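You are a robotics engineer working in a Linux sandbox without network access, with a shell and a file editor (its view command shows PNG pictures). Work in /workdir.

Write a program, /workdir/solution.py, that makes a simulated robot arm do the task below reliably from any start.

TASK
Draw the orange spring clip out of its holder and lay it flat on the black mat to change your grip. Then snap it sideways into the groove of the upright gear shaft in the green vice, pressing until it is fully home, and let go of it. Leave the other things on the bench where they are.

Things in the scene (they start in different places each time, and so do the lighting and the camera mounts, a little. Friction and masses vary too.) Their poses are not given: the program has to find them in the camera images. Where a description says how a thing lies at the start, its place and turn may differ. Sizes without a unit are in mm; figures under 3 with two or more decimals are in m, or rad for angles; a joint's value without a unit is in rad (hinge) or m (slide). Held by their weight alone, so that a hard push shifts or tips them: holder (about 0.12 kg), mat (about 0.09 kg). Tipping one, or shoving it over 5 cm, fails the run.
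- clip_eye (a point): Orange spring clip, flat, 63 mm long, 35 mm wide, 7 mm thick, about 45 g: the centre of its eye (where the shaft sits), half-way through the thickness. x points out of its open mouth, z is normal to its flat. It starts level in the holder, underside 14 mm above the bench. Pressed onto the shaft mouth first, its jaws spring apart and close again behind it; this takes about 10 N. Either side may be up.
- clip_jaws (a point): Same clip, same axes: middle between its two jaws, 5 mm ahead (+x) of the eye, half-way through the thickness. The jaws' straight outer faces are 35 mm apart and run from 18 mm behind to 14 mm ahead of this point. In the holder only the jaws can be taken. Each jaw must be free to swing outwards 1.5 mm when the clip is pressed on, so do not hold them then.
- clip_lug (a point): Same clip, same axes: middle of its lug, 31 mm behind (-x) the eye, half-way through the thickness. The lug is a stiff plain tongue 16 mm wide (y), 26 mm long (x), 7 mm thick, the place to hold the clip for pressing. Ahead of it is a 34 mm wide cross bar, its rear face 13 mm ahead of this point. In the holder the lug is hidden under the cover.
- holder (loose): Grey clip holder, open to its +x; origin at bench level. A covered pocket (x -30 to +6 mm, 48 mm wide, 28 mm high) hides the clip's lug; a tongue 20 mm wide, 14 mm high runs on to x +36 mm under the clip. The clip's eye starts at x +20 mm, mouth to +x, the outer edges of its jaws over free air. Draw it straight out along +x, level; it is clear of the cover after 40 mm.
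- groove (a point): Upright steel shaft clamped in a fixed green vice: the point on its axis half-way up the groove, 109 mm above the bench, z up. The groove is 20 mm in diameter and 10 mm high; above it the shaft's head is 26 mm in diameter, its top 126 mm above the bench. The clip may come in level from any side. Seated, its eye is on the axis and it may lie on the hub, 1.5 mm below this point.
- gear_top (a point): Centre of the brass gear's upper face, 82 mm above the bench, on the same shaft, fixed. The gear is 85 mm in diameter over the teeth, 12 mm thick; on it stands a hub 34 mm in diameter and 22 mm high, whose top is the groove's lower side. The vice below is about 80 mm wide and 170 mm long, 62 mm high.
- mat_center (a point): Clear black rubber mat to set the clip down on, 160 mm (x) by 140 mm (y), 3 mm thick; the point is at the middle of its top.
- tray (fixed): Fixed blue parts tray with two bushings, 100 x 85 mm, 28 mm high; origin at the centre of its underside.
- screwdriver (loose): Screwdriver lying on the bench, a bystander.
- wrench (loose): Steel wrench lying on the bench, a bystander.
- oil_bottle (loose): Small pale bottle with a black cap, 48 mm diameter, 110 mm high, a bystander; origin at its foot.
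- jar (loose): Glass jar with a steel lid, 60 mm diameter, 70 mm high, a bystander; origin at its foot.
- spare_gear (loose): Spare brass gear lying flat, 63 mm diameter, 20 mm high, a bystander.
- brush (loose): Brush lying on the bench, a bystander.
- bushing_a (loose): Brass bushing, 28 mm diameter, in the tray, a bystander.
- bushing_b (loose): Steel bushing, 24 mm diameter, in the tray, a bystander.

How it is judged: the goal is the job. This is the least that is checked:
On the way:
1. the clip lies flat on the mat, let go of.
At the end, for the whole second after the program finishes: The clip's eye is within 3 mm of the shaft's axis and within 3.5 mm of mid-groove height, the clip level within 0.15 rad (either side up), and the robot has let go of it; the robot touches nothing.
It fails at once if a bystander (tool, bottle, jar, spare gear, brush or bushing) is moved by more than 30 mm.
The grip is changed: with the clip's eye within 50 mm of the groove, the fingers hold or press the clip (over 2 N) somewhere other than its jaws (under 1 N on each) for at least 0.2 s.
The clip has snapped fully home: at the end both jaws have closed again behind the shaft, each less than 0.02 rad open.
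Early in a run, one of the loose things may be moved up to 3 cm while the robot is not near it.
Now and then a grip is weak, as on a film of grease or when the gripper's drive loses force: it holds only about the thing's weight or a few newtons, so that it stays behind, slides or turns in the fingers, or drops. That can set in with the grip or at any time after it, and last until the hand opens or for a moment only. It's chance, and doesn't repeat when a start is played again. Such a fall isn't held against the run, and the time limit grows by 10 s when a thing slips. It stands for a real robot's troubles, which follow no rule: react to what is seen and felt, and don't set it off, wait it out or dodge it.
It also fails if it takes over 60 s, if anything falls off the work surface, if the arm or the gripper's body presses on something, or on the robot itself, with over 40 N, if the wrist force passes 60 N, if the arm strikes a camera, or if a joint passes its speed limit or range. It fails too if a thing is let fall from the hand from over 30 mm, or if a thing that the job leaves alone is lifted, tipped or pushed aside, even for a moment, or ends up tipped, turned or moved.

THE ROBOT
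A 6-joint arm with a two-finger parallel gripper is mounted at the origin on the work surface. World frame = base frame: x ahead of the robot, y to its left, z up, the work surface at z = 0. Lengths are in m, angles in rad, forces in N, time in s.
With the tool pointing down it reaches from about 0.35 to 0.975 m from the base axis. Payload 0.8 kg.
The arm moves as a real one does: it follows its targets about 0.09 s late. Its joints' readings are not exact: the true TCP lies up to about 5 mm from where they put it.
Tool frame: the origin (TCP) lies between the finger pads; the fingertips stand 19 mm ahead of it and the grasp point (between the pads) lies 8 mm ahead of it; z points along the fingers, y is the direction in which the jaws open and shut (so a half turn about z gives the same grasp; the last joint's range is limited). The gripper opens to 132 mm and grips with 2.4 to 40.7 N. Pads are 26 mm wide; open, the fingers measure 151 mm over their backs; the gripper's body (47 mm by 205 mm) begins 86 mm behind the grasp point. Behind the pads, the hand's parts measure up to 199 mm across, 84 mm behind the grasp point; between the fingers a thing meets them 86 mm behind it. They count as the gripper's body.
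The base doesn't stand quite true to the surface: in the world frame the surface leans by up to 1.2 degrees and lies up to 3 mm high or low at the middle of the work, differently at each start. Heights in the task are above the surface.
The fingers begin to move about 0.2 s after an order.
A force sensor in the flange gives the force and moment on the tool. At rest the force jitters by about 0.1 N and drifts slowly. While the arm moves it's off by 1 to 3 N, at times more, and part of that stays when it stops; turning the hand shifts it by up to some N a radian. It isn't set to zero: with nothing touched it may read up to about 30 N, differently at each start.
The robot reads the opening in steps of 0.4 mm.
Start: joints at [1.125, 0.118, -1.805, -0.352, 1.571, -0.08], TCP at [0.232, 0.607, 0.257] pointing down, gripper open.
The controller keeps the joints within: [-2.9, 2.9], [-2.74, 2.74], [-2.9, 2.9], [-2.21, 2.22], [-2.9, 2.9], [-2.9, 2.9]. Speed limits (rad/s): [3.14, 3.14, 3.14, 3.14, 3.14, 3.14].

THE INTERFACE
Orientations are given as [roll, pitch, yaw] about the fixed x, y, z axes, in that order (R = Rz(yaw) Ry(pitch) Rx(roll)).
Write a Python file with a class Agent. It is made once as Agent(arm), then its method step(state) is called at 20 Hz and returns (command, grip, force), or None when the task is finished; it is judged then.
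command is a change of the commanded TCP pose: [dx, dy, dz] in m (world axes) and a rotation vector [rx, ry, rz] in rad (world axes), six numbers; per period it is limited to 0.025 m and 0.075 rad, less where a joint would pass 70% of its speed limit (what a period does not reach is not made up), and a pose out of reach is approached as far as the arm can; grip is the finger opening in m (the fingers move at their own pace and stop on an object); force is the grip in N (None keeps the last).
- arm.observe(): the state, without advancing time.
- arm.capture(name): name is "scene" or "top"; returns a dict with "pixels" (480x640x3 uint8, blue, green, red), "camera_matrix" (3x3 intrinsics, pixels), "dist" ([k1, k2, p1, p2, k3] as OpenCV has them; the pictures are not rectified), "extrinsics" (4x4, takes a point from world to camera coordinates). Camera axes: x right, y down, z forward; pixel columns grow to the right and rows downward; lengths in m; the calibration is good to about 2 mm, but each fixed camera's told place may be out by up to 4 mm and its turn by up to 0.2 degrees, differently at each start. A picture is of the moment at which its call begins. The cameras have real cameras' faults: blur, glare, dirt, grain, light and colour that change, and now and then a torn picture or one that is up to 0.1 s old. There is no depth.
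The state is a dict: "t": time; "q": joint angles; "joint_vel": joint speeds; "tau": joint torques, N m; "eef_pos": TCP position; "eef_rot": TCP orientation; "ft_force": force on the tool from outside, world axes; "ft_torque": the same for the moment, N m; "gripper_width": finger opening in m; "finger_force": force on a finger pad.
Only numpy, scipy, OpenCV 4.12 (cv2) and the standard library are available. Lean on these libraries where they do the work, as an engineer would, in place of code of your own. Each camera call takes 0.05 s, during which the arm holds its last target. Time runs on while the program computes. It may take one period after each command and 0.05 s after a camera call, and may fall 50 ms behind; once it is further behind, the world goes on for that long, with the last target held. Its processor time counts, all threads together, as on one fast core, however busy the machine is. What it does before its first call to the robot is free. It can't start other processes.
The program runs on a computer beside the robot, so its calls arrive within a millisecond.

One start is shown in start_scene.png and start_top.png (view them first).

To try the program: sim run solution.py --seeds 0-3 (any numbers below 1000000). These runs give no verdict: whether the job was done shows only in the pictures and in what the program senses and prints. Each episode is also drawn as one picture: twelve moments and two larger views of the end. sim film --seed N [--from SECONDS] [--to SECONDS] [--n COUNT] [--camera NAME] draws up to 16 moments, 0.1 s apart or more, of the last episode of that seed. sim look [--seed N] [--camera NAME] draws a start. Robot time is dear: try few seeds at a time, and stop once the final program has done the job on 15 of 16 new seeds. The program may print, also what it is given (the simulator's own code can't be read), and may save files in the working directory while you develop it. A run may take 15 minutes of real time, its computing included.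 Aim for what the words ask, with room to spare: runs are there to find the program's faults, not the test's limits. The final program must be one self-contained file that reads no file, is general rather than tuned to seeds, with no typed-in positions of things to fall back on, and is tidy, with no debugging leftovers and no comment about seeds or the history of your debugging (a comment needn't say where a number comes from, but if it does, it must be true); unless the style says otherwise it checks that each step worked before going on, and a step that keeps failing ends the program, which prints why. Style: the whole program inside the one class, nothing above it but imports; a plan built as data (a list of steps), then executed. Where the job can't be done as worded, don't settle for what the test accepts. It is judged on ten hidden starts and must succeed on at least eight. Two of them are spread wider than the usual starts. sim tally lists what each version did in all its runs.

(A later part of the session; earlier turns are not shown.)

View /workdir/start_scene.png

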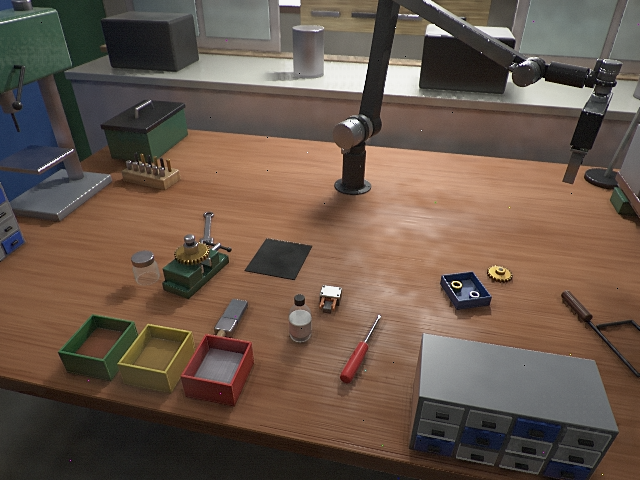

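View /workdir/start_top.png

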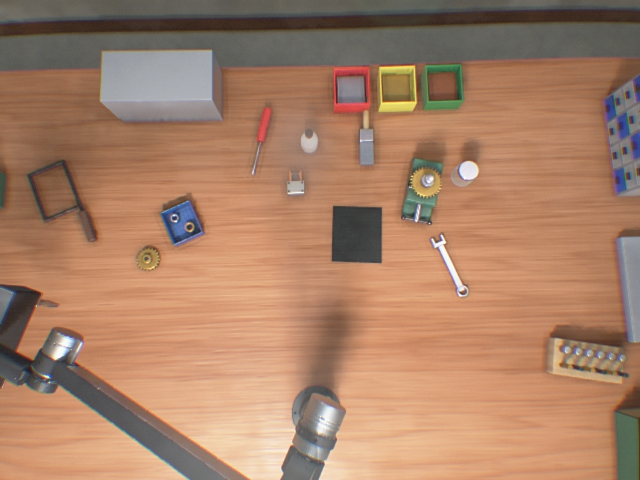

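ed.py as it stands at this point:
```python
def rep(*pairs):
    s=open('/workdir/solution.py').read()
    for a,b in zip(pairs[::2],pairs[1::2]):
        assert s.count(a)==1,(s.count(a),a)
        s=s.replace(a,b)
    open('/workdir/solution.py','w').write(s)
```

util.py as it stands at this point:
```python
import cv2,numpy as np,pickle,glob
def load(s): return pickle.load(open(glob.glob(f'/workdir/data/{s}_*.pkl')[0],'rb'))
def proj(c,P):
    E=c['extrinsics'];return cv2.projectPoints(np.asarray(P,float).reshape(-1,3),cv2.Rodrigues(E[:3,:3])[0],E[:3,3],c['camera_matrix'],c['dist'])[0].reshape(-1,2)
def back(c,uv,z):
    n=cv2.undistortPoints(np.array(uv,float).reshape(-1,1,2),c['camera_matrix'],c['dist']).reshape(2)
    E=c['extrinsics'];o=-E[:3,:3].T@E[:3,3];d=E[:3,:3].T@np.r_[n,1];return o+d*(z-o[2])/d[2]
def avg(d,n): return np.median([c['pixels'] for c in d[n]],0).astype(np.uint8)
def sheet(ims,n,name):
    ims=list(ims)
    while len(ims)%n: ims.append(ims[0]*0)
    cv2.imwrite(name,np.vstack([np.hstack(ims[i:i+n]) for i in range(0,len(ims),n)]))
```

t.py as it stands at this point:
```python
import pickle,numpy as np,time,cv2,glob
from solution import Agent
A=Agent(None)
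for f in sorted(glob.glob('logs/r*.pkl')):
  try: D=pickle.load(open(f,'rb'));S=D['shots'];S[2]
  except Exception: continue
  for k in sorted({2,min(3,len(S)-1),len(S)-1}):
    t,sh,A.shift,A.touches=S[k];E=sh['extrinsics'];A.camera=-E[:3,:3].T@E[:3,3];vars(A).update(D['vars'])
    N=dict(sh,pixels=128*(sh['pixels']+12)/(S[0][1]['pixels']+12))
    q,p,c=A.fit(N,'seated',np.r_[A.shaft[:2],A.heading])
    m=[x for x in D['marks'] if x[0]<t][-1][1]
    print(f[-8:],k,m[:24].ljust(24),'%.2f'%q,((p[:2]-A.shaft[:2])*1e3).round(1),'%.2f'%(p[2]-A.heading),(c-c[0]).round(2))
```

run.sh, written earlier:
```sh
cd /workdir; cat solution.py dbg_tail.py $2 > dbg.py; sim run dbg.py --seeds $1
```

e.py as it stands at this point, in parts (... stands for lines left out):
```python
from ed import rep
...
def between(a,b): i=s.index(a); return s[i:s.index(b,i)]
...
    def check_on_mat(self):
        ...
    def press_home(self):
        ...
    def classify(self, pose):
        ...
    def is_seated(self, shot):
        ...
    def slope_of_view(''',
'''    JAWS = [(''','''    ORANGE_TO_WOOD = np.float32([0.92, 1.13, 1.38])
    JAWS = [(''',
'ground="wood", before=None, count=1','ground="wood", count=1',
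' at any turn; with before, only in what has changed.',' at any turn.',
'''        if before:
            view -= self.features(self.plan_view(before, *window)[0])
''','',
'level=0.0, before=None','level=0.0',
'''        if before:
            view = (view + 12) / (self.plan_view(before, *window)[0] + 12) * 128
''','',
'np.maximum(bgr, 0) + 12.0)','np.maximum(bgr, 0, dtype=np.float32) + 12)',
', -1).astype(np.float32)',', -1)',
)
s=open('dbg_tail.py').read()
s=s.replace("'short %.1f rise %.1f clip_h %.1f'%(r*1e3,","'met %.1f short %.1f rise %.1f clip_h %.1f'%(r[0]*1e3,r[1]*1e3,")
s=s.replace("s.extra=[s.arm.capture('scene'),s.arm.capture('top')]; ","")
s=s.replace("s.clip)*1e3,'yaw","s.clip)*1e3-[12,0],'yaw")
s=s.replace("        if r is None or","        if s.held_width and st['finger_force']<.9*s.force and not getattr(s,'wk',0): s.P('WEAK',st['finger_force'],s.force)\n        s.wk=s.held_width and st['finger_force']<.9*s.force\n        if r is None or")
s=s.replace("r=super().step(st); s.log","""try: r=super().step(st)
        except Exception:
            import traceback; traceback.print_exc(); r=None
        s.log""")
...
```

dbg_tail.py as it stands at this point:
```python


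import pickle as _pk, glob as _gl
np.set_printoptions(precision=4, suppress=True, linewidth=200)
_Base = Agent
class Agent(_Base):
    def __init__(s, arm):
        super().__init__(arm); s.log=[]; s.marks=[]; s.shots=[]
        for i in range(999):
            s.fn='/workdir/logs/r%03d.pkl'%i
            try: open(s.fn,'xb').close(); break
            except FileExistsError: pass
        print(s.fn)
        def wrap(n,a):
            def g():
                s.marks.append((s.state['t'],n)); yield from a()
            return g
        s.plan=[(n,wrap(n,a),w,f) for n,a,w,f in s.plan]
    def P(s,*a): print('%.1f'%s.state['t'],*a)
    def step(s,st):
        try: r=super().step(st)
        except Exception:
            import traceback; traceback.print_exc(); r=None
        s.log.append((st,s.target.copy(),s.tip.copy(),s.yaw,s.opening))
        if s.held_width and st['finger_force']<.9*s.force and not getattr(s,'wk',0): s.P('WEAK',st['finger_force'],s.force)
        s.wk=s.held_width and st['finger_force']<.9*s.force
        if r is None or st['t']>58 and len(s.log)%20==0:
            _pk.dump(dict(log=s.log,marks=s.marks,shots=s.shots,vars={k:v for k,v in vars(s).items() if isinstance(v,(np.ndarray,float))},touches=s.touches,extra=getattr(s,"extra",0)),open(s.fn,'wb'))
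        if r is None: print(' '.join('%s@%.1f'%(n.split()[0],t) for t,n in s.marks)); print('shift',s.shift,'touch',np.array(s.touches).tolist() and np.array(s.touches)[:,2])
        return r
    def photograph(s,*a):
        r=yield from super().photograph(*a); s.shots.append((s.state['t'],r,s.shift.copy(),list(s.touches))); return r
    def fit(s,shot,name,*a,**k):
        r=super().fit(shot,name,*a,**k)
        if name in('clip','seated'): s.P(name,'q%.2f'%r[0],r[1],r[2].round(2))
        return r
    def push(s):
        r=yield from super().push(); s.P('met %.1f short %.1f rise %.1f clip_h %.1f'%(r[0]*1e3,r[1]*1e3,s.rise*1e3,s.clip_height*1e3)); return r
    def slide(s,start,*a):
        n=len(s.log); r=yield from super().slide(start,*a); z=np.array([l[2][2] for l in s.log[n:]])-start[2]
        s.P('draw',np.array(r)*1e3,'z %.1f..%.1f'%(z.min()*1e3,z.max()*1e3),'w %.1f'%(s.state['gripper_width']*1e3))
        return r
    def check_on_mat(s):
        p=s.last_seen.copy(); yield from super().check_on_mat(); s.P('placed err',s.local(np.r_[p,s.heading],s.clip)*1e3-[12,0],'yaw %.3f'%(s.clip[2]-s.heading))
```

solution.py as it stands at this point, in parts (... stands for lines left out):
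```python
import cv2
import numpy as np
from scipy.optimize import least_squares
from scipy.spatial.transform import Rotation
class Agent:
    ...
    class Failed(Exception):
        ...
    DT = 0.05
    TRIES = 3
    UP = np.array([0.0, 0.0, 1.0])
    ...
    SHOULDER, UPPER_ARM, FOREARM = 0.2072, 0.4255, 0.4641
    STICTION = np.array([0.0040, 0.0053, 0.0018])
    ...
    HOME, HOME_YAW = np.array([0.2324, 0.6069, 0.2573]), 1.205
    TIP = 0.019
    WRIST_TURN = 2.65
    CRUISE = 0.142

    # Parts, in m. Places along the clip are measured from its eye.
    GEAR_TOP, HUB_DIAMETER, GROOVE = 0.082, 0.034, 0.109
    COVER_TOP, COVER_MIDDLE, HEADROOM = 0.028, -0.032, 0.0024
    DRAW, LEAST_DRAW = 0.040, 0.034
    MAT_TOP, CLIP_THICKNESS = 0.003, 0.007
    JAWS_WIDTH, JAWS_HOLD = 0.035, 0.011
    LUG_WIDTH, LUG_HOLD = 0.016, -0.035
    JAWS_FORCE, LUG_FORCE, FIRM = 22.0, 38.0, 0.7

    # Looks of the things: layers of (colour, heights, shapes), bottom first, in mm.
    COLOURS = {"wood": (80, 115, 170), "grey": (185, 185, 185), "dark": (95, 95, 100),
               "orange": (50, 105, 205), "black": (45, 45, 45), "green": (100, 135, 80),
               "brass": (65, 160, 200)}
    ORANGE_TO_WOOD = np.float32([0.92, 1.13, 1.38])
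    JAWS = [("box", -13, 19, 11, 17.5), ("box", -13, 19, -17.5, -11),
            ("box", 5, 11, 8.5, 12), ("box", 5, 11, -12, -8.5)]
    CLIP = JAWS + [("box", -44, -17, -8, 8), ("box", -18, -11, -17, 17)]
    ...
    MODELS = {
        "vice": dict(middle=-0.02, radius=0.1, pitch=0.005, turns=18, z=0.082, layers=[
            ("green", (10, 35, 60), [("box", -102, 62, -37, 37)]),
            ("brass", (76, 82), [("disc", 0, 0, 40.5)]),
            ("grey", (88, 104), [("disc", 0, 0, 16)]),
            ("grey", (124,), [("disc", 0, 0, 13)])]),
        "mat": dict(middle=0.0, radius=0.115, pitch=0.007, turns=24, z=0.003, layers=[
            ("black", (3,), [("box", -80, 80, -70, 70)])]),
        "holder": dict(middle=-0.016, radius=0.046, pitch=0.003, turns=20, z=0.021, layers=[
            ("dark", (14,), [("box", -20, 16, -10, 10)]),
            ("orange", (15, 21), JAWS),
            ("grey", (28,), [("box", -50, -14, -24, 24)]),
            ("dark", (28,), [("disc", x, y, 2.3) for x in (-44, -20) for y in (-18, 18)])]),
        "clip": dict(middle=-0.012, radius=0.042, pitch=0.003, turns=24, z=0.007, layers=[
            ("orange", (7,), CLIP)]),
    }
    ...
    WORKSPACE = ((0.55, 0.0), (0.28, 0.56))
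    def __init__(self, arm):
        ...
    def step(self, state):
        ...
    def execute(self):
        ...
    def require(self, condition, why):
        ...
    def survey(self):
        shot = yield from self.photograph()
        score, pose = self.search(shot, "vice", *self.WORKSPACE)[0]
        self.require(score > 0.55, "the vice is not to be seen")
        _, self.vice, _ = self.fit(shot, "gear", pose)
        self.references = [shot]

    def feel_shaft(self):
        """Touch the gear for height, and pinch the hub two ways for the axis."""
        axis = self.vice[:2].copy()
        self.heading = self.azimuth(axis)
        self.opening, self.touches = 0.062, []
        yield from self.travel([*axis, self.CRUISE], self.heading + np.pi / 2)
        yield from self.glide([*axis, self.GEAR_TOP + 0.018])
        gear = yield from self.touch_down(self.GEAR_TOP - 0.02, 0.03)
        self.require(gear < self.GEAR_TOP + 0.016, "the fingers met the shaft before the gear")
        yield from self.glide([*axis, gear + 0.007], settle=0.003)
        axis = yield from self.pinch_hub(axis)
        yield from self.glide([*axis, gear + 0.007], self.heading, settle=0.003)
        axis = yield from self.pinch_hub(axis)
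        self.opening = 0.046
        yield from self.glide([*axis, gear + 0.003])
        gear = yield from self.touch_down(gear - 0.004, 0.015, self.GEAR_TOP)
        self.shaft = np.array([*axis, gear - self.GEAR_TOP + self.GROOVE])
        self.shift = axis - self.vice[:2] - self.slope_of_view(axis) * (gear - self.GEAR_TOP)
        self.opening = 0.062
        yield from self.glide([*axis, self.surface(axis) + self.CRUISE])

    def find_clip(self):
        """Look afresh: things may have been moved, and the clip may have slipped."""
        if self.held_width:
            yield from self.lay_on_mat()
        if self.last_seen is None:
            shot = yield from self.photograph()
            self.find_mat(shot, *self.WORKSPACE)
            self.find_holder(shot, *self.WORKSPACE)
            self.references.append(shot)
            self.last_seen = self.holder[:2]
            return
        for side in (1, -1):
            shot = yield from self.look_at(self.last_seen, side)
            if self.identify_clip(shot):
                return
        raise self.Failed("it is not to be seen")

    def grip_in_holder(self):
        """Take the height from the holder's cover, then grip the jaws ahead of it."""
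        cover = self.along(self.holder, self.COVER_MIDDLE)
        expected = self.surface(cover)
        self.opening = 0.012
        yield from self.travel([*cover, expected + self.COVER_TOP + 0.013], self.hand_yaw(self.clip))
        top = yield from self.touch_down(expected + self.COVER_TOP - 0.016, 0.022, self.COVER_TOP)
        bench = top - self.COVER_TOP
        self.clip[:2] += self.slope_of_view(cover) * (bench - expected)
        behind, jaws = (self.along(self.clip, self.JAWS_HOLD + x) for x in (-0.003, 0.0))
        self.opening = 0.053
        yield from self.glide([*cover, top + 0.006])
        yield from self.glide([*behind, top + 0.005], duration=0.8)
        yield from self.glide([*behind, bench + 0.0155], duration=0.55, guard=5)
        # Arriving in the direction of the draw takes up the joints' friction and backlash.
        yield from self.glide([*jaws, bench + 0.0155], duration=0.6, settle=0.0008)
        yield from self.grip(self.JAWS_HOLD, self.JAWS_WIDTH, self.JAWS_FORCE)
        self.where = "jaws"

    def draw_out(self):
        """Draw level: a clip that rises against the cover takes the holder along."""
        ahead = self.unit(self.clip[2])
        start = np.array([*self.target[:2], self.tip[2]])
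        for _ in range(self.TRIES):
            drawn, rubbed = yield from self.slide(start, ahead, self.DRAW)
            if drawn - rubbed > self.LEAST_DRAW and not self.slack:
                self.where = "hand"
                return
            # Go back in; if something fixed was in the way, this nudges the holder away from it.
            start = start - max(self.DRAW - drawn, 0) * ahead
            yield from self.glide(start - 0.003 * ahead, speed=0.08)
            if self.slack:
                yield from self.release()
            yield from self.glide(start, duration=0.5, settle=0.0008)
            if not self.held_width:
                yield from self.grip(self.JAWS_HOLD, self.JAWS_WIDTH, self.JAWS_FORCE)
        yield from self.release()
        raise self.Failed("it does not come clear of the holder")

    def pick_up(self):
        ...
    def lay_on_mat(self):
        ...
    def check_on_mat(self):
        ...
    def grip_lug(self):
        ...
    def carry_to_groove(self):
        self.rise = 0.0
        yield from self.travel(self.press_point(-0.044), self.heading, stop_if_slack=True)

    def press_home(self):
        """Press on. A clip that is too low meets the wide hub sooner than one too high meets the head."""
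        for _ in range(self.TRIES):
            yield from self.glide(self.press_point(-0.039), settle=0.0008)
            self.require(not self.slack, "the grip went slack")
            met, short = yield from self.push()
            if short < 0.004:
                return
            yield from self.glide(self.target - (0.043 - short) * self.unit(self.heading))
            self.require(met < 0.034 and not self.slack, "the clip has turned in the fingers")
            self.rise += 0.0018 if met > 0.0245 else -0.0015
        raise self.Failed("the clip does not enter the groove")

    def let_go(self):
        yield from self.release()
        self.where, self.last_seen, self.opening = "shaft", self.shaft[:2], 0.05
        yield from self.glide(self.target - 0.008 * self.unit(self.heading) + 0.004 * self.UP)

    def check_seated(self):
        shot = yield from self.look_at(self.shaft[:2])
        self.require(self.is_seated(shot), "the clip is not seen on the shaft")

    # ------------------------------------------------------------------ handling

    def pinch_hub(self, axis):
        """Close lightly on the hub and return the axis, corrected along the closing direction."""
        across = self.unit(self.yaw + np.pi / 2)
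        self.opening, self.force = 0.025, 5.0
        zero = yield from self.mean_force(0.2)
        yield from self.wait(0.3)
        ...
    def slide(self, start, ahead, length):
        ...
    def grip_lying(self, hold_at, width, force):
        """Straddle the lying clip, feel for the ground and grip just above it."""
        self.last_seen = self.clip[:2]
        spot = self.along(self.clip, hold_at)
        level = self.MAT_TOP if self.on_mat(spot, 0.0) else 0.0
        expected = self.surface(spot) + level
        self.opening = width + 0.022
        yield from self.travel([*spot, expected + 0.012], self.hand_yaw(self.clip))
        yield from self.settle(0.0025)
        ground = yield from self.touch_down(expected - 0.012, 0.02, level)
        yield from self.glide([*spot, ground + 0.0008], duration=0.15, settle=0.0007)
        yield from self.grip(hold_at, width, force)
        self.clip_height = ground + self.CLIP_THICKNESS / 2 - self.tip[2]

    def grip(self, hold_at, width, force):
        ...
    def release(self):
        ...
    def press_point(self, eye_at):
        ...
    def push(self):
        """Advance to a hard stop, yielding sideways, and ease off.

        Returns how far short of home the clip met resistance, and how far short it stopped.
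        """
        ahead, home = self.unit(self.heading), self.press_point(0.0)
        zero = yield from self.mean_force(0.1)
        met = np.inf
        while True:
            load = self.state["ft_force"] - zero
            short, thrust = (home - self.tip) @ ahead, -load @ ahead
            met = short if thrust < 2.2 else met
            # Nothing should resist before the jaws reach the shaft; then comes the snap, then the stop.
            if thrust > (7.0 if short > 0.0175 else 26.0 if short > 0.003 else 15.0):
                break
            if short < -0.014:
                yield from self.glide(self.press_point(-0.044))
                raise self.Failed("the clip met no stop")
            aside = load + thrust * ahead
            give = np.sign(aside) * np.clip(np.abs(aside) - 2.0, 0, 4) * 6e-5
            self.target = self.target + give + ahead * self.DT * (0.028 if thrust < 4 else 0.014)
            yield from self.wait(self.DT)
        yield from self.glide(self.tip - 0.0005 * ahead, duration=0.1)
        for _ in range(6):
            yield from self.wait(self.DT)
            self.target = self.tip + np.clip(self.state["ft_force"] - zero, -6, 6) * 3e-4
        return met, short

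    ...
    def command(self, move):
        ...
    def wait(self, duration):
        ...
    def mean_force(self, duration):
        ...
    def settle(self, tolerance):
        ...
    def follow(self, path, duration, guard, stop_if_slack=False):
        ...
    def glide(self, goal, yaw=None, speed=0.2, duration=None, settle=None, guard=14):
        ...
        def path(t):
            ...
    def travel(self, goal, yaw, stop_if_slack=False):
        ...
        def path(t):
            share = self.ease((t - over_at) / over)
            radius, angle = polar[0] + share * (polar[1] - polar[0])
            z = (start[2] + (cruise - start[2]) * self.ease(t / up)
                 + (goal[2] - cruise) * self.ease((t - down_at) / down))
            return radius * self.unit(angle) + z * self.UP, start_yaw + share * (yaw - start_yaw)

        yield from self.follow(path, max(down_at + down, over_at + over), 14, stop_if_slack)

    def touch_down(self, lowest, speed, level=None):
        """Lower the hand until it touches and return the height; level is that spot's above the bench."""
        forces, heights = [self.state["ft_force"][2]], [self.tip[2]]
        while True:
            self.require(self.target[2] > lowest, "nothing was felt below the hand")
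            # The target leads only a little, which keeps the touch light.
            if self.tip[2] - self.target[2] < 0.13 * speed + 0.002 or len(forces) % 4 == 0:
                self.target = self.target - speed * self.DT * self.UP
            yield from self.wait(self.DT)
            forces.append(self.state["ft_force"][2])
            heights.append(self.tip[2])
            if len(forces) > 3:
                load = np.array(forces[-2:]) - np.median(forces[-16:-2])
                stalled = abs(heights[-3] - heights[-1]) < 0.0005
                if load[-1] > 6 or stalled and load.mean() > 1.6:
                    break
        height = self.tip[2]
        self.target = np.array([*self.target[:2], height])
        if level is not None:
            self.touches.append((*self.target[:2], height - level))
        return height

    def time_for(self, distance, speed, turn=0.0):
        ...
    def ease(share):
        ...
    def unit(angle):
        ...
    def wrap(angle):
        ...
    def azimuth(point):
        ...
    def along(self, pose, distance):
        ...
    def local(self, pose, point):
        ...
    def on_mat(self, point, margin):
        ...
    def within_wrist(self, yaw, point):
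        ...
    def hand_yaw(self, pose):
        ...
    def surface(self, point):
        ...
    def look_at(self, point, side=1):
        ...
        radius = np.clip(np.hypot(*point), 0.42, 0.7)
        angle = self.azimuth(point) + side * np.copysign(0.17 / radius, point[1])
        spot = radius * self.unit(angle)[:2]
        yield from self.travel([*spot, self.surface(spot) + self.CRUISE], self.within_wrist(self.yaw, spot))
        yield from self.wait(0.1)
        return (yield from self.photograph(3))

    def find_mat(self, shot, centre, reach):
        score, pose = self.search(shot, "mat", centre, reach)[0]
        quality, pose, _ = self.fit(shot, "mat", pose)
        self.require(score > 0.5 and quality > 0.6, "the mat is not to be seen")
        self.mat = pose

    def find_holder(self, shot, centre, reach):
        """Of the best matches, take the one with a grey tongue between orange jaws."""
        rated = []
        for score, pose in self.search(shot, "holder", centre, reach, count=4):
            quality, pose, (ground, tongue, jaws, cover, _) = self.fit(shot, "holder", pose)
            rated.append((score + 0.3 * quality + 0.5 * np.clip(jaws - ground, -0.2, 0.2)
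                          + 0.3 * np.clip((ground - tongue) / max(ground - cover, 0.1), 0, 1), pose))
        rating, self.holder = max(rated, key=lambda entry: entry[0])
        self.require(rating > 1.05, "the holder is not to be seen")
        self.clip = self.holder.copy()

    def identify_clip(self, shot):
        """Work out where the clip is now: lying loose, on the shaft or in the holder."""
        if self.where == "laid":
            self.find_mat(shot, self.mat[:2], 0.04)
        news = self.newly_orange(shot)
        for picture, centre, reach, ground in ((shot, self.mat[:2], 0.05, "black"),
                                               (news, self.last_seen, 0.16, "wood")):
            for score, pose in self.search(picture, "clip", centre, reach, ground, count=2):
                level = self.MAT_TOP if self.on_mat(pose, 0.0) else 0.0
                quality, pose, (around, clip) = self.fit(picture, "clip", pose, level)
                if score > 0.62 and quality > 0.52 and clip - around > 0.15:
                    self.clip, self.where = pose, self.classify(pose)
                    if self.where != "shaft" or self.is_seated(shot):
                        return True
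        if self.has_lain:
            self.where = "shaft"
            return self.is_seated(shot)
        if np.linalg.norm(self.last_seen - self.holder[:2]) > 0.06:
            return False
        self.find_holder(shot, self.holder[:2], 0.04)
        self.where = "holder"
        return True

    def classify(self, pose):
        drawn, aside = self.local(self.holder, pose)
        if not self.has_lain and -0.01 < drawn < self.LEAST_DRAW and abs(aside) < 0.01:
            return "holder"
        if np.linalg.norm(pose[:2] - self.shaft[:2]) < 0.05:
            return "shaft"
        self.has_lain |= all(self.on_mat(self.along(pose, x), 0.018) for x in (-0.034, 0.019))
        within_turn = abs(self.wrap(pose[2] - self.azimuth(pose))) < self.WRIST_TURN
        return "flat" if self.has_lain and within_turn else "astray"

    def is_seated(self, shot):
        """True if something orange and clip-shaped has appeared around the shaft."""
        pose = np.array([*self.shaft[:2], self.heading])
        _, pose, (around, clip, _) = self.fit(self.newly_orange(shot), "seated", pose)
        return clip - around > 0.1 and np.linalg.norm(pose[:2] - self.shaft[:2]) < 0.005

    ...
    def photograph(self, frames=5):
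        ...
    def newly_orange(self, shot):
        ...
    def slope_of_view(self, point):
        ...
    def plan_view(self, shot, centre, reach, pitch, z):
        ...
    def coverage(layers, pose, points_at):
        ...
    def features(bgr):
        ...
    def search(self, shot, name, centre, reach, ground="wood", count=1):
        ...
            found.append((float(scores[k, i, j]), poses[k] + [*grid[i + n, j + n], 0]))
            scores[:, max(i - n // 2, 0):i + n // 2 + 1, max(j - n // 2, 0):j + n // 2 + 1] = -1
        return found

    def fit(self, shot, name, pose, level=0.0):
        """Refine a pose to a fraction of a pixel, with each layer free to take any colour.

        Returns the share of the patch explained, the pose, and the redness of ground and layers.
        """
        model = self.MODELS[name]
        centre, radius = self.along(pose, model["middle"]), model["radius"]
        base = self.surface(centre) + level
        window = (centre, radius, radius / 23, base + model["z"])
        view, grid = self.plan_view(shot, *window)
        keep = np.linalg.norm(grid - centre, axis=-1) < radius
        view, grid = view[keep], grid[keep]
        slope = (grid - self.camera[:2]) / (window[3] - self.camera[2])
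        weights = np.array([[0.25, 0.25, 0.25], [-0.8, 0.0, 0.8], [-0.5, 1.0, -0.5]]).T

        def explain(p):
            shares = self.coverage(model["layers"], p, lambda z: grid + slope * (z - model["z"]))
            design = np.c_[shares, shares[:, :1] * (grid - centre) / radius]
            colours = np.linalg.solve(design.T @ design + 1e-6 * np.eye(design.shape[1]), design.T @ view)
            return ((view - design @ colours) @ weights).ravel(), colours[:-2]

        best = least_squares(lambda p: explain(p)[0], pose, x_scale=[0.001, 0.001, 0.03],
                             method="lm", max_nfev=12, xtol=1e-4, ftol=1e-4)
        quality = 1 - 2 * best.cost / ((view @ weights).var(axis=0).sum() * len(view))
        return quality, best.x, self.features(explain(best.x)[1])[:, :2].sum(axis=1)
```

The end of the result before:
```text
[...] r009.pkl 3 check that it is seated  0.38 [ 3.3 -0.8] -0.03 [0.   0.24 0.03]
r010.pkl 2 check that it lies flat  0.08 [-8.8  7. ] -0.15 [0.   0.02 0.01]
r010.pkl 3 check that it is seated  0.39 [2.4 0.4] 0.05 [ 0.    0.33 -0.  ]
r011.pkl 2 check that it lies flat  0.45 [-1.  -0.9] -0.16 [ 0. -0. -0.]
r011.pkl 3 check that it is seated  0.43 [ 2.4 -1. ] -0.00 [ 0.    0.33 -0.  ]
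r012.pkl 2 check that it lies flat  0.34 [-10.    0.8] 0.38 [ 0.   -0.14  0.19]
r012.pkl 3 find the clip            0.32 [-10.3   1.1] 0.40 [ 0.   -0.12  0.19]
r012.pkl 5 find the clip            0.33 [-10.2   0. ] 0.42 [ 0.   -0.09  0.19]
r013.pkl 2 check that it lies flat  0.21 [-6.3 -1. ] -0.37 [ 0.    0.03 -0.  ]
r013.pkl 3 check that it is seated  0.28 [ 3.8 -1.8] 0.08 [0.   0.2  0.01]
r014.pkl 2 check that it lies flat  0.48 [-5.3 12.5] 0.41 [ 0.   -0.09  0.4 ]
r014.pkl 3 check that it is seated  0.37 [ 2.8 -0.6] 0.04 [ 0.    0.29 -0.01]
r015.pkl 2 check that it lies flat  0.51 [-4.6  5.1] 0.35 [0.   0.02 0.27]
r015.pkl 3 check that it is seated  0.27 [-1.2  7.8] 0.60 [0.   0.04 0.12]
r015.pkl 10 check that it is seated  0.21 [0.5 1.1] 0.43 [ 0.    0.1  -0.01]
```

```bash
cd /workdir; cat > e.py <<'E'
from ed import rep
s=open('solution.py').read()
def between(a,b): i=s.index(a); return s[i:s.index(b,i)]
rep(between('    def find_mat(','    def find_holder('),'''    def find_mat(self, shot, centre, reach):
        """Update the mat's pose; say whether it was seen well enough for that."""
        quality, pose, (around, mat) = self.fit(shot, "mat", self.search(shot, "mat", centre, reach)[0][1])
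        seen = quality > 0.55 and mat[2] < around[2]
        if seen:
            self.mat = pose
        return seen

''',
'''            self.find_mat(shot, *self.WORKSPACE)
''','''            self.find_mat(shot, self.mat[:2], 0.04)
''',
'''        self.references = [shot]
''','''        self.require(self.find_mat(shot, *self.WORKSPACE), "the mat is not to be seen")
        self.references = [shot]
''',
'score > 0.55, "the vice','score > 0.5, "the vice',
'''            quality, pose, (ground, tongue, jaws, cover, _) = self.fit(shot, "holder", pose)
''','''            quality, pose, colours = self.fit(shot, "holder", pose)
            ground, tongue, jaws, cover, _ = colours[:, :2].sum(axis=1)
''',
between('    def identify_clip(','    def classify('),'''    def identify_clip(self, shot):
        """Work out where the clip is now: lying loose, on the shaft or in the holder."""
        if self.where == "laid":
            self.find_mat(shot, self.mat[:2], 0.04)
        if self.find_loose_clip(shot):
            return True
        if self.has_lain:
            self.where = "shaft"
            return self.is_seated(shot)
        if np.linalg.norm(self.last_seen - self.holder[:2]) > 0.06:
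            return False
        self.find_holder(shot, self.holder[:2], 0.04)
        self.where = "holder"
        return True

    def find_loose_clip(self, shot):
        """Look on the mat, then among what has changed around the place where the clip last was."""
        for centre, reach, ground in ((self.mat[:2], 0.05, "black"), (self.last_seen, 0.16, "wood")):
            picture = shot if ground == "black" else self.newly_orange(shot)
            for score, pose in self.search(picture, "clip", centre, reach, ground, count=2):
                level = self.MAT_TOP if self.on_mat(pose, 0.0) else 0.0
                quality, pose, (around, clip) = self.fit(picture, "clip", pose, level)
                alike = quality > 0.72 or quality > 0.52 and score > 0.62
                if alike and sum(clip - around) > 0.15 and np.linalg.norm(pose[:2] - self.shaft[:2]) > 0.05:
                    self.clip, self.where = pose, self.classify(pose)
                    return True
        return False

''',
'''        if np.linalg.norm(pose[:2] - self.shaft[:2]) < 0.05:
            return "shaft"
''','',
'return clip - around > 0.1 and np.linalg.norm(pose[:2] - self.shaft[:2]) < 0.005','return sum(clip - around) > 0.1 and np.linalg.norm(pose[:2] - self.shaft[:2]) < 0.006',
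'and the redness of ground and layers.','and the features of ground and layers.',
'self.features(explain(best.x)[1])[:, :2].sum(axis=1)','self.features(explain(best.x)[1])',
between('    def check_seated(','    # ------------------------------------------------------------------ handling'),'''    def check_seated(self):
        shot = yield from self.look_at(self.shaft[:2])
        if not self.is_seated(shot):
            self.require(not self.find_loose_clip(shot), "it has come off the shaft")
            print("The camera cannot make out the clip on the shaft; going by the snap that was felt.")

''',
'''            if short < 0.004:
                return
''','''            # Home means that the jaws went in freely behind the snap before the stop came.
            if short < 0.006 and met < short + 0.005:
                return
''',
'thrust < 2.2','thrust < 2.6',
)
s=open('dbg_tail.py').read().replace("r[2].round(2)","r[2].sum(1).round(2)");open('dbg_tail.py','w').write(s)
E
python3 e.py; cat > inj.py <<'E'

_B2=Agent
class Agent(_B2):
    """Fault injection, only for trying the recovery paths."""
    def __init__(s,arm):
        super().__init__(arm); s.mode=MODES[int(s.fn[-7:-4])%len(MODES)]; s.done=False; s.n=0; print('MODE',s.mode)
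    def carry_to_groove(s):
        yield from super().carry_to_groove()
        if not s.done and s.mode[0]=='rise': s.rise=s.mode[1]; s.done=True
    def step(s,st):
        r=super().step(st)
        if r is None: return r
        t,n=s.marks[-1]
        if not s.done and n.startswith(s.mode[0]) and st['t']-t>s.mode[1]: s.done=True; s.n=4; s.P('inject',s.tip)
        if s.n:
            s.n-=1; return (r[0],.05,r[2]) if s.mode[2]=='drop' else (r[0],r[1],2.4)
        return r
E
(cat inj.py; echo "MODES=[('rise',.0028),('rise',-.0028),('lay',1.0,'drop'),('carry',1.0,'drop')]") > i.py; bash run.sh 12-15 i.py | grep -v drawn
```

```text
seed 12: ran (44.29 s, 0.49 s of it while the program computed)
  peaks (forces smoothed over 0.04 s; joint_speed as a share of its limit): {'wrist_N': 19.01, 'joint_speed': 0.47}
  printed:
    /workdir/logs/r019.pkl
    MODE ('carry', 1.0, 'drop')
    20.0 draw [39.9823  0.    ] z -0.1..0.2 w 34.1
    26.2 clip q0.87 [ 0.4215 -0.0664 -0.4889] [1.22 2.06]
    26.2 placed err [-2.0995  1.8375] yaw -0.053
    30.7 inject [ 0.4216 -0.0727  0.1458]
    31.0 WEAK 0.0 38.0
    31.1 s: could not carry it to the groove: the grip went slack; trying again
    31.4 s: could not find the clip: the clip slipped out of the fingers; trying again
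    32.7 clip q0.10 [ 0.4007 -0.0399  1.0885] [1.13 1.14]
    32.7 clip q0.09 [ 0.38   -0.0949 -1.8946] [1.12 1.14]
    32.7 clip q0.58 [ 0.5424 -0.1839 -0.7273] [1.91 2.11]
    40.8 met -3.6 short -4.5 rise 0.0 clip_h 3.0
    43.0 seated q0.71 [ 0.6014 -0.2775 -0.3455] [1.92 2.27 1.9 ]
    The clip is seated on the shaft.
    survey@0.0 feel@0.3 find@11.4 grip@11.7 draw@18.4 lay@20.0 check@24.3 grip@26.2 carry@29.7 find@31.1 find@31.4 grip@32.7 carry@36.4 press@37.9 let@40.8 check@41.5
    shift [ 0.0026 -0.0001] touch [0.0076 0.002  0.0017 0.0049]
seed 13: ran (39.55 s, 0.4 s of it while the program computed)
  peaks (forces smoothed over 0.04 s; joint_speed as a share of its limit): {'wrist_N': 19.72, 'joint_speed': 0.47}
  printed:
    /workdir/logs/r017.pkl
    MODE ('rise', -0.0028)
    19.6 draw [39.9796  0.    ] z -0.1..0.1 w 33.8
    25.2 clip q0.92 [ 0.4842 -0.0244 -0.3482] [1.17 2.06]
    25.2 placed err [-1.6777  0.6373] yaw -0.010
    32.3 met 28.4 short 23.7 rise -2.8 clip_h 2.9
    36.0 met -0.6 short -0.8 rise -1.0 clip_h 2.9
    38.2 seated q0.89 [ 0.5632 -0.1979 -0.339 ] [1.92 2.33 1.91]
    The clip is seated on the shaft.
    survey@0.0 feel@0.3 find@11.7 grip@12.0 draw@18.1 lay@19.6 check@23.4 grip@25.2 carry@28.8 press@30.6 let@36.0 check@36.8
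    shift [-0.0005  0.0009] touch [0.0004 0.0033 0.0023]
seed 14: ran (38.23 s, 0.42 s of it while the program computed)
  peaks (forces smoothed over 0.04 s; joint_speed as a share of its limit): {'wrist_N': 18.83, 'joint_speed': 0.47}
  printed:
    /workdir/logs/r016.pkl
    MODE ('rise', 0.0028)
    20.5 draw [39.982  0.   ] z -0.0..0.3 w 34.1
    26.2 clip q0.89 [ 0.5876 -0.1476 -0.586 ] [1.23 2.06]
    26.2 placed err [-0.2568  0.1327] yaw 0.004
    34.7 met 1.5 short 1.0 rise 2.8 clip_h 2.9
    36.9 seated q0.90 [ 0.48   -0.3173 -0.5405] [1.91 2.41 1.89]
    The clip is seated on the shaft.
    survey@0.0 feel@0.3 find@12.0 grip@12.3 draw@18.9 lay@20.5 check@24.4 grip@26.2 carry@29.8 press@31.7 let@34.7 check@35.5
    shift [ 0.0039 -0.0009] touch [0.0041 0.0003 0.0034]
seed 15: ran (44.86 s, 0.51 s of it while the program computed)
  peaks (forces smoothed over 0.04 s; joint_speed as a share of its limit): {'wrist_N': 23.77, 'joint_speed': 0.47}
  printed:
    /workdir/logs/r018.pkl
    MODE ('lay', 1.0, 'drop')
    20.2 draw [40.1442  0.    ] z -0.0..0.3 w 34.1
    21.3 inject [0.6066 0.2641 0.147 ]
    21.5 WEAK 0.0 22.0
    21.8 s: could not lay the clip on the mat: the clip slipped out of the fingers; trying again
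    23.1 clip q0.56 [ 0.4887  0.1516 -1.0001] [1.48 1.83]
    23.1 clip q0.54 [0.4287 0.0947 1.286 ] [1.12 1.14]
    23.1 clip q0.74 [ 0.489   0.1834 -0.1112] [1.92 2.24]
    32.1 clip q0.89 [ 0.4669  0.1102 -0.4455] [1.2  2.06]
    32.1 placed err [-3.2577  2.8065] yaw 0.034
    41.3 met 0.3 short -0.8 rise 0.0 clip_h 2.3
    43.6 seated q0.83 [ 0.4945 -0.2579 -0.4425] [1.92 2.44 1.9 ]
    The clip is seated on the shaft.
    survey@0.0 feel@0.3 find@11.6 grip@11.9 draw@18.6 lay@20.2 find@21.8 pick@23.1 lay@26.6 check@30.1 grip@32.1 carry@35.5 press@37.8 let@41.3 check@42.1
    shift [-0.0009  0.0003] touch [-0.0041  0.0043  0.0046  0.0012]
4 run
```

```bash
cd /workdir; cat > t.py <<'E'
import pickle,numpy as np,cv2,glob
from solution import Agent
from util import load
for f in sorted(glob.glob('logs/r*.pkl'))[8:]:
    D=pickle.load(open(f,'rb'));V=D['vars'];M=dict((n,t) for t,n in D['marks'])
    if 'let go' not in M: continue
    L=[l for l in D['log'] if M['press it home']<l[0]['t']<M['let go']];u=Agent.unit(V['heading'])
    sh=np.array([(V['shaft']-.035*u-l[2])@u for l in L]);F=np.array([l[0]['ft_force'] for l in L]);th=-(F-np.median(F[(sh>.03)],0))@u
    k=(sh>.004)&(sh<.017);i=np.argmax(np.where(k,th,-9));print(f,'snap %.1f at %.1f'%(th[i],sh[i]*1e3),'dip %.1f'%th[sh<.006].min(), 'pre %.1f'%th[(sh>.0175)&(sh<.035)].max())
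A=Agent(None);sh=dict(load(4)['top'][0]);E=sh['extrinsics'];A.camera=-E[:3,:3].T@E[:3,3];R=[];Q=[]
for s in range(120):
    sh['pixels']=cv2.GaussianBlur(cv2.imread(f'looks/top_{s}.png').astype('f4'),(0,0),.5);r=[]
    for score,pose in A.search(sh,'holder',*A.WORKSPACE,count=4):
        q,p,c=A.fit(sh,'holder',pose);g,t,j,cv,_=c[:,:2].sum(1)
        r.append(score+.3*q+.5*np.clip(j-g,-.2,.2)+.3*np.clip((g-t)/max(g-cv,.1),0,1))
    R.append((r[0],max(r[1:])));sc,p=A.search(sh,'mat',*A.WORKSPACE)[0];Q.append(A.fit(sh,'mat',p)[0])
R=np.array(R);print(np.sort(R[:,0])[:5],np.sort(R[:,1])[-5:],np.sort(R[:,0]-R[:,1])[:6],np.sort(Q)[:4])
E
OMP_NUM_THREADS=1 OPENBLAS_NUM_THREADS=1 python3 t.py
```

```text
logs/r008.pkl snap 6.3 at 12.4 dip -1.0 pre 0.7
logs/r009.pkl snap 7.4 at 11.7 dip -0.4 pre 1.0
logs/r010.pkl snap 5.0 at 14.1 dip -1.8 pre 0.6
logs/r011.pkl snap 6.1 at 14.7 dip -0.8 pre 0.3
logs/r013.pkl snap 6.8 at 11.7 dip -1.0 pre 0.8
logs/r014.pkl snap 6.9 at 12.8 dip 0.4 pre 0.7
logs/r015.pkl snap 6.4 at 12.9 dip -0.4 pre 0.8
logs/r016.pkl snap 5.3 at 13.9 dip -0.4 pre 2.0
logs/r017.pkl snap 6.7 at 12.1 dip -0.8 pre 7.5
logs/r018.pkl snap 6.8 at 12.9 dip -1.4 pre 1.3
logs/r019.pkl snap 6.4 at 9.6 dip -0.4 pre 0.4
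[1.15459355 1.21636083 1.24236513 1.27869401 1.2874253 ] [1.1176508  1.12639735 1.13540123 1.14340078 1.17877585] [-0.0241823   0.0809596   0.16741451  0.20952033  0.21253362  0.21538165] [0.76965127 0.79974834 0.84975285 0.87533232]
```

```bash
cd /workdir; cat > t.py <<'E'
import pickle,numpy as np,cv2,glob
from solution import Agent
from util import load,sheet
A=Agent(None);sh=dict(load(4)['top'][0]);E=sh['extrinsics'];A.camera=-E[:3,:3].T@E[:3,3];o=[]
for s in range(120):
    sh['pixels']=cv2.GaussianBlur(cv2.imread(f'looks/top_{s}.png').astype('f4'),(0,0),.5);r=[];I=[]
    for score,pose in A.search(sh,'holder',*A.WORKSPACE,count=4):
        q,p,c=A.fit(sh,'holder',pose);g,t,j,cv,_=c[:,:2].sum(1)
        r.append(score+.3*q+.5*np.clip(j-g,-.2,.2)+.3*np.clip((g-t)/max(g-cv,.1),0,1));I.append((score,q,p.round(3),c[:,:2].sum(1).round(2),(4*c[:,2]).round(2)))
    if r[0]-max(r[1:])<.2:
        for k in (0,1+np.argmax(r[1:])):
            print(s,round(r[k],2),*I[k]);o.append(A.plan_view(sh,I[k][2][:2],.07,.0005,.02)[0][::-1,::-1].astype('u1'))
sheet(o,6,'z.png')
E
OMP_NUM_THREADS=1 OPENBLAS_NUM_THREADS=1 python3 t.py
```

View /workdir/z.png

```text
9 1.15 0.7176772952079773 0.7250090802237434 [ 0.535  0.341 -0.3  ] [ 0.41  0.11  0.43 -0.02  0.01] [5.33 5.23 5.37 5.56 5.43]
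9 1.18 0.7027214169502258 0.6105402900593099 [ 0.786 -0.178 -0.036] [0.39 0.15 0.63 0.02 0.15] [5.32 5.54 5.06 5.49 5.32]
56 1.22 0.7381085753440857 0.7510200868700738 [0.549 0.397 0.641] [ 0.41  0.07  0.44 -0.02  0.03] [5.27 5.25 5.32 5.56 5.51]
56 1.14 0.6673667430877686 0.6322005107343112 [ 0.8   -0.163 -0.209] [0.41 0.15 0.56 0.02 0.16] [5.29 5.56 4.95 5.53 5.38]
109 1.24 0.7639459371566772 0.7557928454206269 [0.54  0.381 0.52 ] [ 0.43  0.08  0.48 -0.03  0.02] [5.05 5.17 5.29 5.56 5.4 ]
109 1.07 0.73835289478302 0.7643784200680734 [ 0.74   0.05  -3.099] [0.48 0.22 0.36 0.01 0.01] [4.92 5.16 5.01 5.53 5.38]
```

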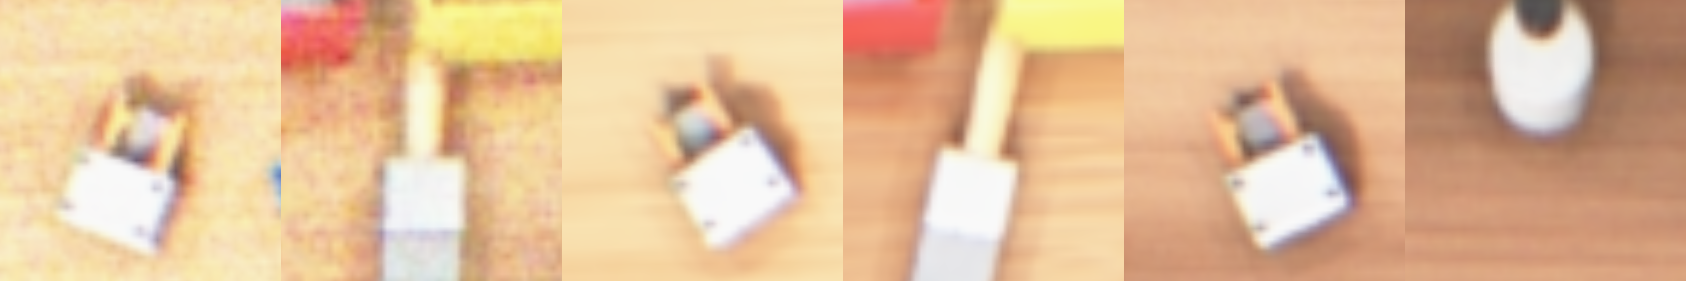

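```bash
cd /workdir; cat > e.py <<'E'
from ed import rep
s=open('solution.py').read()
def between(a,b): i=s.index(a); return s[i:s.index(b,i)]
rep('with a grey tongue between','with a dark grey tongue between',
between('            rated.append(','        rating, self.holder'),'''            greyness = np.clip((ground - tongue) / max(ground - cover, 0.1), 0, 1)
            darkness = np.clip(colours[3, 2] - colours[1, 2], -0.07, 0.07)
            rated.append((score + 0.3 * (quality + greyness) + 0.5 * np.clip(jaws - ground, -0.2, 0.2)
                          + 2.5 * darkness, pose))
''',
'''        rating, self.holder = max(rated, key=lambda entry: entry[0])
        self.require(rating > 1.05, "the holder is not to be seen")
        self.clip = self.holder.copy()
''','''        rating, pose = max(rated, key=lambda entry: entry[0])
        self.require(rating > 1.15, "the holder is not to be seen")
        self.holder, self.clip = pose, pose.copy()
''',
'''        self.references = [shot]
''','''        self.find_holder(shot, *self.WORKSPACE)
        self.references = [shot]
''',
'''            shot = yield from self.photograph()
            self.find_mat(shot, self.mat[:2], 0.04)
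            self.find_holder(shot, *self.WORKSPACE)
''','''            if self.azimuth(self.holder) - self.azimuth(self.tip) > 0.45:
                shot = yield from self.photograph()
            else:
                shot = yield from self.look_at(self.holder[:2])
            self.find_mat(shot, self.mat[:2], 0.04)
            self.find_holder(shot, self.holder[:2], 0.06)
''',
'self.find_holder(shot, self.holder[:2], 0.04)','self.find_holder(shot, self.holder[:2], 0.06)',
'LUG_HOLD = 0.016, -0.035','LUG_HOLD = 0.016, -0.037',
'22.0, 38.0, 0.7','22.0, 38.0, 0.88',
'''        self.rise = 0.0
''','''        # Pressing makes the hand sag, so the clip starts a little above the middle of the groove.
        self.rise = 0.0006
''',
'''        for _ in range(self.TRIES):
            yield from self.glide(self.press_point(-0.039)''','''        for _ in range(2):
            yield from self.glide(self.press_point(-0.039)''',
'''            # Home means that the jaws went in freely behind the snap before the stop came.
            if short < 0.006 and met < short + 0.005:''','''            # A stop that seems a little short is still home if the jaws ran free after the snap.
            if short < 0.001 or short < 0.006 and met < short + 0.005:''',
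'0.0018 if met > 0.0245 else -0.0015','0.003 if met > 0.0245 else -0.0025',
'(7.0 if short > 0.0175 else 26.0 if short > 0.003 else 15.0)','(7.0 if short > 0.018 else 20.0 if short > 0.003 else 15.0)',
'if short < -0.014','if short < -0.016',
'''    def check_seated(self):
''','''    def check_seated(self):
        if self.state["t"] > self.TIME_LIMIT - 5:
            print("No time is left for a last look; going by the snap that was felt.")
            return
''',
'''    TRIES = 3
''','''    TIME_LIMIT = 60.0
    TRIES = 3
''',
'''        over = self.time_for(span, 0.45, yaw - start_yaw)'''.replace('0.45','0.47'),'''        turn = yaw - start_yaw
        over = self.time_for(span, 0.47, max(abs(turn), 0.7 * abs(turn - polar[1, 1] + polar[0, 1])))''',
'start_yaw + share * (yaw - start_yaw)','start_yaw + share * turn',
'def touch_down(self, lowest, speed, level=None):','def touch_down(self, lowest, speed):',
"""and return the height; level is that spot's above the bench.""","""and return the height.""",
'''        height = self.tip[2]
        self.target = np.array([*self.target[:2], height])
        if level is not None:
            self.touches.append((*self.target[:2], height - level))
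        return height
''','''        self.target = np.array([*self.target[:2], self.tip[2]])
        return self.tip[2]
''',
'''0.015, self.GEAR_TOP)
''','''0.015)
        self.touches.append((*axis, gear - self.GEAR_TOP))
''',
'''self.opening, self.touches = 0.062, []''','self.opening = 0.062',
'0.022, self.COVER_TOP)','0.022)',
'''        self.where = "jaws"
''','''        self.touches.append((*cover, bench))
        self.where = "jaws"
''',
'0.02, level)','0.02)',
'''        self.clip_height = ground''','''        self.touches.append((*spot, ground - level))
        self.clip_height = ground''',
)
s=open('dbg_tail.py').read()
s+='''    def find_holder(s,*a):
        super().find_holder(*a); s.P('holder',s.holder,'mat',s.mat)
'''
open('dbg_tail.py','w').write(s)
E
python3 e.py; bash run.sh 93-93 | grep -v drawn;  bash run.sh 114-114 | grep -v drawn; bash run.sh 20-27 | grep -v drawn
```

```text
seed 93: ran (36.43 s, 0.53 s of it while the program computed)
  peaks (forces smoothed over 0.04 s; joint_speed as a share of its limit): {'wrist_N': 17.95, 'joint_speed': 0.47}
  printed:
    /workdir/logs/r020.pkl
    0.3 holder [0.6802 0.1572 0.2193] mat [ 0.4553  0.0689 -3.2025]
    11.6 holder [0.6824 0.162  0.2179] mat [ 0.4462  0.0586 -3.2026]
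    18.9 draw [40.0764  0.    ] z -0.0..0.4 w 34.1
    24.9 clip q0.92 [ 0.4561  0.0697 -0.2726] [1.13 2.1 ]
    24.9 placed err [-0.0863  1.1307] yaw -0.020
    32.9 met 1.2 short -0.0 rise 0.6 clip_h 2.4
    35.1 seated q0.92 [ 0.4728 -0.1159 -0.2597] [1.91 2.36 1.91]
    The clip is seated on the shaft.
    survey@0.0 feel@0.3 find@11.3 grip@11.6 draw@17.3 lay@18.9 check@22.9 grip@24.9 carry@28.3 press@30.1 let@32.9 check@33.7
    shift [0.0024 0.0049] touch [0.0016 0.0059 0.0017]
1 run
seed 114: ran (38.03 s, 0.63 s of it while the program computed)
  peaks (forces smoothed over 0.04 s; joint_speed as a share of its limit): {'wrist_N': 18.34, 'joint_speed': 0.47}
  printed:
    /workdir/logs/r021.pkl
    0.3 holder [ 0.6496 -0.0099 -0.7264] mat [ 0.4653 -0.1113 -3.1421]
    12.6 holder [ 0.654  -0.0027 -0.7229] mat [ 0.4714 -0.1338 -3.1382]
    20.3 draw [39.9426  0.    ] z -0.0..0.4 w 34.1
    26.1 clip q0.92 [ 0.4805 -0.1394 -0.6038] [1.12 2.07]
    26.1 placed err [-1.3397  0.3358] yaw -0.024
    34.5 met 2.3 short 1.4 rise 0.6 clip_h 2.7
    36.7 seated q0.92 [ 0.516  -0.3259 -0.5977] [1.9  2.42 1.9 ]
    The clip is seated on the shaft.
    survey@0.0 feel@0.3 find@12.3 grip@12.6 draw@18.7 lay@20.3 check@24.2 grip@26.1 carry@29.7 press@31.4 let@34.5 check@35.3
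    shift [0.005  0.0071] touch [0.0048 0.0017 0.001 ]
1 run
seed 20: ran (39.97 s, 0.37 s of it while the program computed)
  peaks (forces smoothed over 0.04 s; joint_speed as a share of its limit): {'wrist_N': 17.57, 'joint_speed': 0.47}
  printed:
    /workdir/logs/r025.pkl
    0.3 holder [0.6027 0.3771 0.0022] mat [ 0.5117 -0.0879 -3.0432]
    12.1 holder [0.6052 0.3826 0.0062] mat [ 0.5126 -0.1059 -3.0436]
    21.5 draw [39.8666  0.    ] z -0.0..0.1 w 34.5
    28.4 clip q0.88 [ 0.5233 -0.098  -0.5955] [1.1  1.95]
    28.4 placed err [-1.4913  0.5925] yaw -0.065
    36.5 met 0.8 short 0.1 rise 0.6 clip_h 2.7
    38.7 seated q0.79 [ 0.4955 -0.2823 -0.6127] [1.93 2.3  1.89]
    The clip is seated on the shaft.
    survey@0.0 feel@0.3 find@11.8 grip@12.1 draw@19.9 lay@21.5 check@26.5 grip@28.4 carry@32.0 press@33.7 let@36.5 check@37.2
    shift [0.0026 0.0054] touch [ 0.0065 -0.0006  0.0036]
seed 21: ran (37.74 s, 0.39 s of it while the program computed)
  peaks (forces smoothed over 0.04 s; joint_speed as a share of its limit): {'wrist_N': 18.49, 'joint_speed': 0.47}
  printed:
    /workdir/logs/r023.pkl
    0.3 holder [0.4719 0.2698 0.5441] mat [ 0.5162  0.0129 -3.2164]
    12.0 holder [0.4707 0.2669 0.5553] mat [ 0.5311 -0.0147 -3.2205]
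    20.2 draw [39.9959  0.    ] z -0.2..0.1 w 33.8
    26.0 clip q0.92 [ 0.5418 -0.0186 -0.5147] [1.15 2.14]
    26.0 placed err [-0.6449  1.2564] yaw -0.052
    34.2 met -1.6 short -1.7 rise 0.6 clip_h 2.6
    36.4 seated q0.81 [ 0.505  -0.2522 -0.5039] [1.96 2.39 1.89]
    The clip is seated on the shaft.
    survey@0.0 feel@0.3 find@11.7 grip@12.0 draw@18.6 lay@20.2 check@24.2 grip@26.0 carry@29.6 press@31.5 let@34.2 check@35.0
    shift [-0.0007 -0.0024] touch [0.0063 0.0022 0.0036]
seed 22: ran (38.23 s, 0.48 s of it while the program computed)
  peaks (forces smoothed over 0.04 s; joint_speed as a share of its limit): {'wrist_N': 15.55, 'joint_speed': 0.47}
  printed:
    /workdir/logs/r024.pkl
    0.3 holder [ 0.4852  0.116  -0.627 ] mat [ 0.4464 -0.0228 -3.0795]
    12.5 holder [ 0.4898  0.1213 -0.6358] mat [ 0.4677 -0.0279 -3.0767]
    20.8 draw [41.9728  0.    ] z -0.0..0.1 w 33.8
    26.1 clip q0.88 [ 0.4772 -0.0304 -0.4484] [1.22 2.03]
    26.1 placed err [-2.3858  2.0539] yaw 0.016
    34.7 met -1.0 short -1.6 rise 0.6 clip_h 2.5
    36.9 seated q0.51 [ 0.6483 -0.3151 -0.6084] [1.93 2.18 1.91]
    The clip is seated on the shaft.
    survey@0.0 feel@0.3 find@12.2 grip@12.5 draw@19.2 lay@20.8 check@24.3 grip@26.1 carry@29.6 press@31.7 let@34.7 check@35.5
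    shift [0.0046 0.0054] touch [ 0.0018 -0.0002  0.0008]
seed 23: ran (37.43 s, 0.53 s of it while the program computed)
  peaks (forces smoothed over 0.04 s; joint_speed as a share of its limit): {'wrist_N': 17.36, 'joint_speed': 0.47}
  printed:
    /workdir/logs/r022.pkl
    0.3 holder [ 0.6651  0.147  -0.1021] mat [ 0.5728 -0.0293 -3.2004]
    11.9 holder [ 0.6679  0.1533 -0.1023] mat [ 0.5861 -0.0438 -3.1993]
    19.5 draw [39.9302  0.    ] z -0.0..0.2 w 33.8
    25.3 clip q0.91 [ 0.5975 -0.0327 -0.4138] [1.23 2.15]
    25.3 placed err [-1.623   1.7635] yaw -0.033
    33.9 met -0.3 short -0.5 rise 0.6 clip_h 2.8
    36.1 seated q0.86 [ 0.5711 -0.2183 -0.3085] [1.92 2.29 1.91]
    The clip is seated on the shaft.
    survey@0.0 feel@0.3 find@11.6 grip@11.9 draw@17.9 lay@19.5 check@23.4 grip@25.3 carry@28.8 press@30.6 let@33.9 check@34.7
    shift [0.0034 0.0067] touch [0.008  0.0044 0.0054]
seed 24: ran (37.91 s, 0.51 s of it while the program computed)
  peaks (forces smoothed over 0.04 s; joint_speed as a share of its limit): {'wrist_N': 18.96, 'joint_speed': 0.47}
  printed:
    /workdir/logs/r026.pkl
    0.3 holder [0.6295 0.2525 0.1367] mat [ 0.5292  0.0091 -3.2244]
    12.0 holder [0.6253 0.2521 0.1386] mat [ 0.5153 -0.0193 -3.224 ]
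    19.9 draw [40.158  0.   ] z -0.0..0.5 w 34.1
    25.9 clip q0.93 [ 0.5251 -0.0225 -0.388 ] [1.26 2.24]
    25.9 placed err [-1.9656 -1.1155] yaw 0.016
    34.4 met 0.6 short -0.9 rise 0.6 clip_h 3.0
    36.6 seated q0.84 [ 0.4262 -0.1839 -0.3781] [1.92 2.28 1.91]
    The clip is seated on the shaft.
    survey@0.0 feel@0.3 find@11.7 grip@12.0 draw@18.3 lay@19.9 check@24.0 grip@25.9 carry@29.5 press@31.4 let@34.4 check@35.1
    shift [-0.0042 -0.0006] touch [-0.0007  0.0087  0.0029]
seed 25: ran (39.27 s, 0.47 s of it while the program computed)
  peaks (forces smoothed over 0.04 s; joint_speed as a share of its limit): {'wrist_N': 18.32, 'joint_speed': 0.47}
  printed:
    /workdir/logs/r027.pkl
    0.3 holder [0.451  0.2281 0.4357] mat [ 0.4816 -0.0276 -3.0817]
    12.3 holder [0.4544 0.2302 0.4382] mat [ 0.5002 -0.0383 -3.0832]
    21.1 draw [39.9838  0.    ] z -0.2..0.1 w 33.8
    27.1 clip q0.91 [ 0.5077 -0.0439 -0.667 ] [1.17 2.06]
    27.1 placed err [-2.6169  0.1095] yaw -0.014
    35.8 met -1.0 short -2.1 rise 0.6 clip_h 2.5
    38.0 seated q0.89 [ 0.5008 -0.3754 -0.6445] [1.91 2.38 1.9 ]
    The clip is seated on the shaft.
    survey@0.0 feel@0.3 find@12.0 grip@12.3 draw@19.5 lay@21.1 check@25.2 grip@27.1 carry@30.6 press@32.7 let@35.8 check@36.5
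    shift [0.0036 0.0021] touch [0.005  0.0021 0.0027]
seed 26: ran (37.62 s, 0.42 s of it while the program computed)
  peaks (forces smoothed over 0.04 s; joint_speed as a share of its limit): {'wrist_N': 17.93, 'joint_speed': 0.47}
  printed:
    /workdir/logs/r028.pkl
    0.3 holder [ 0.6155 -0.0062 -0.5848] mat [ 0.4545  0.0611 -3.2095]
    12.6 holder [ 0.614  -0.0013 -0.5832] mat [ 0.4726  0.0773 -3.2092]
    19.6 draw [40.1995  0.    ] z -0.0..0.1 w 34.5
    25.4 clip q0.92 [ 0.4835  0.0719 -0.4323] [0.99 2.01]
    25.4 placed err [ 0.1806 -0.731 ] yaw -0.034
    34.1 met -3.1 short -3.3 rise 0.6 clip_h 2.6
    36.3 seated q0.90 [ 0.5101 -0.2097 -0.4062] [1.91 2.35 1.91]
    The clip is seated on the shaft.
    survey@0.0 feel@0.3 find@11.5 grip@12.6 draw@18.0 lay@19.6 check@23.5 grip@25.4 carry@28.9 press@30.9 let@34.1 check@34.9
    shift [-0.001   0.0047] touch [ 0.0012 -0.0006 -0.001 ]
seed 27: ran (37.2 s, 0.5 s of it while the program computed)
  peaks (forces smoothed over 0.04 s; joint_speed as a share of its limit): {'wrist_N': 17.22, 'joint_speed': 0.47}
  printed:
    /workdir/logs/r029.pkl
    0.3 holder [ 0.6398  0.1195 -0.2141] mat [ 0.4841  0.0082 -3.2005]
    12.0 holder [ 0.6404  0.124  -0.2116] mat [ 0.4966 -0.0126 -3.2038]
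    19.4 draw [40.0048  0.    ] z -0.0..0.2 w 33.8
    25.1 clip q0.90 [ 0.5069 -0.0166 -0.4318] [1.22 2.11]
    25.1 placed err [-0.9125  0.596 ] yaw -0.012
    33.6 met 1.1 short 0.4 rise 0.6 clip_h 2.7
    35.9 seated q0.84 [ 0.5891 -0.2569 -0.385 ] [1.93 2.3  1.9 ]
    The clip is seated on the shaft.
    survey@0.0 feel@0.3 find@11.7 grip@12.0 draw@17.8 lay@19.4 check@23.3 grip@25.1 carry@28.9 press@30.8 let@33.6 check@34.4
    shift [0.0009 0.0046] touch [0.0029 0.0077 0.0041]
8 run
```

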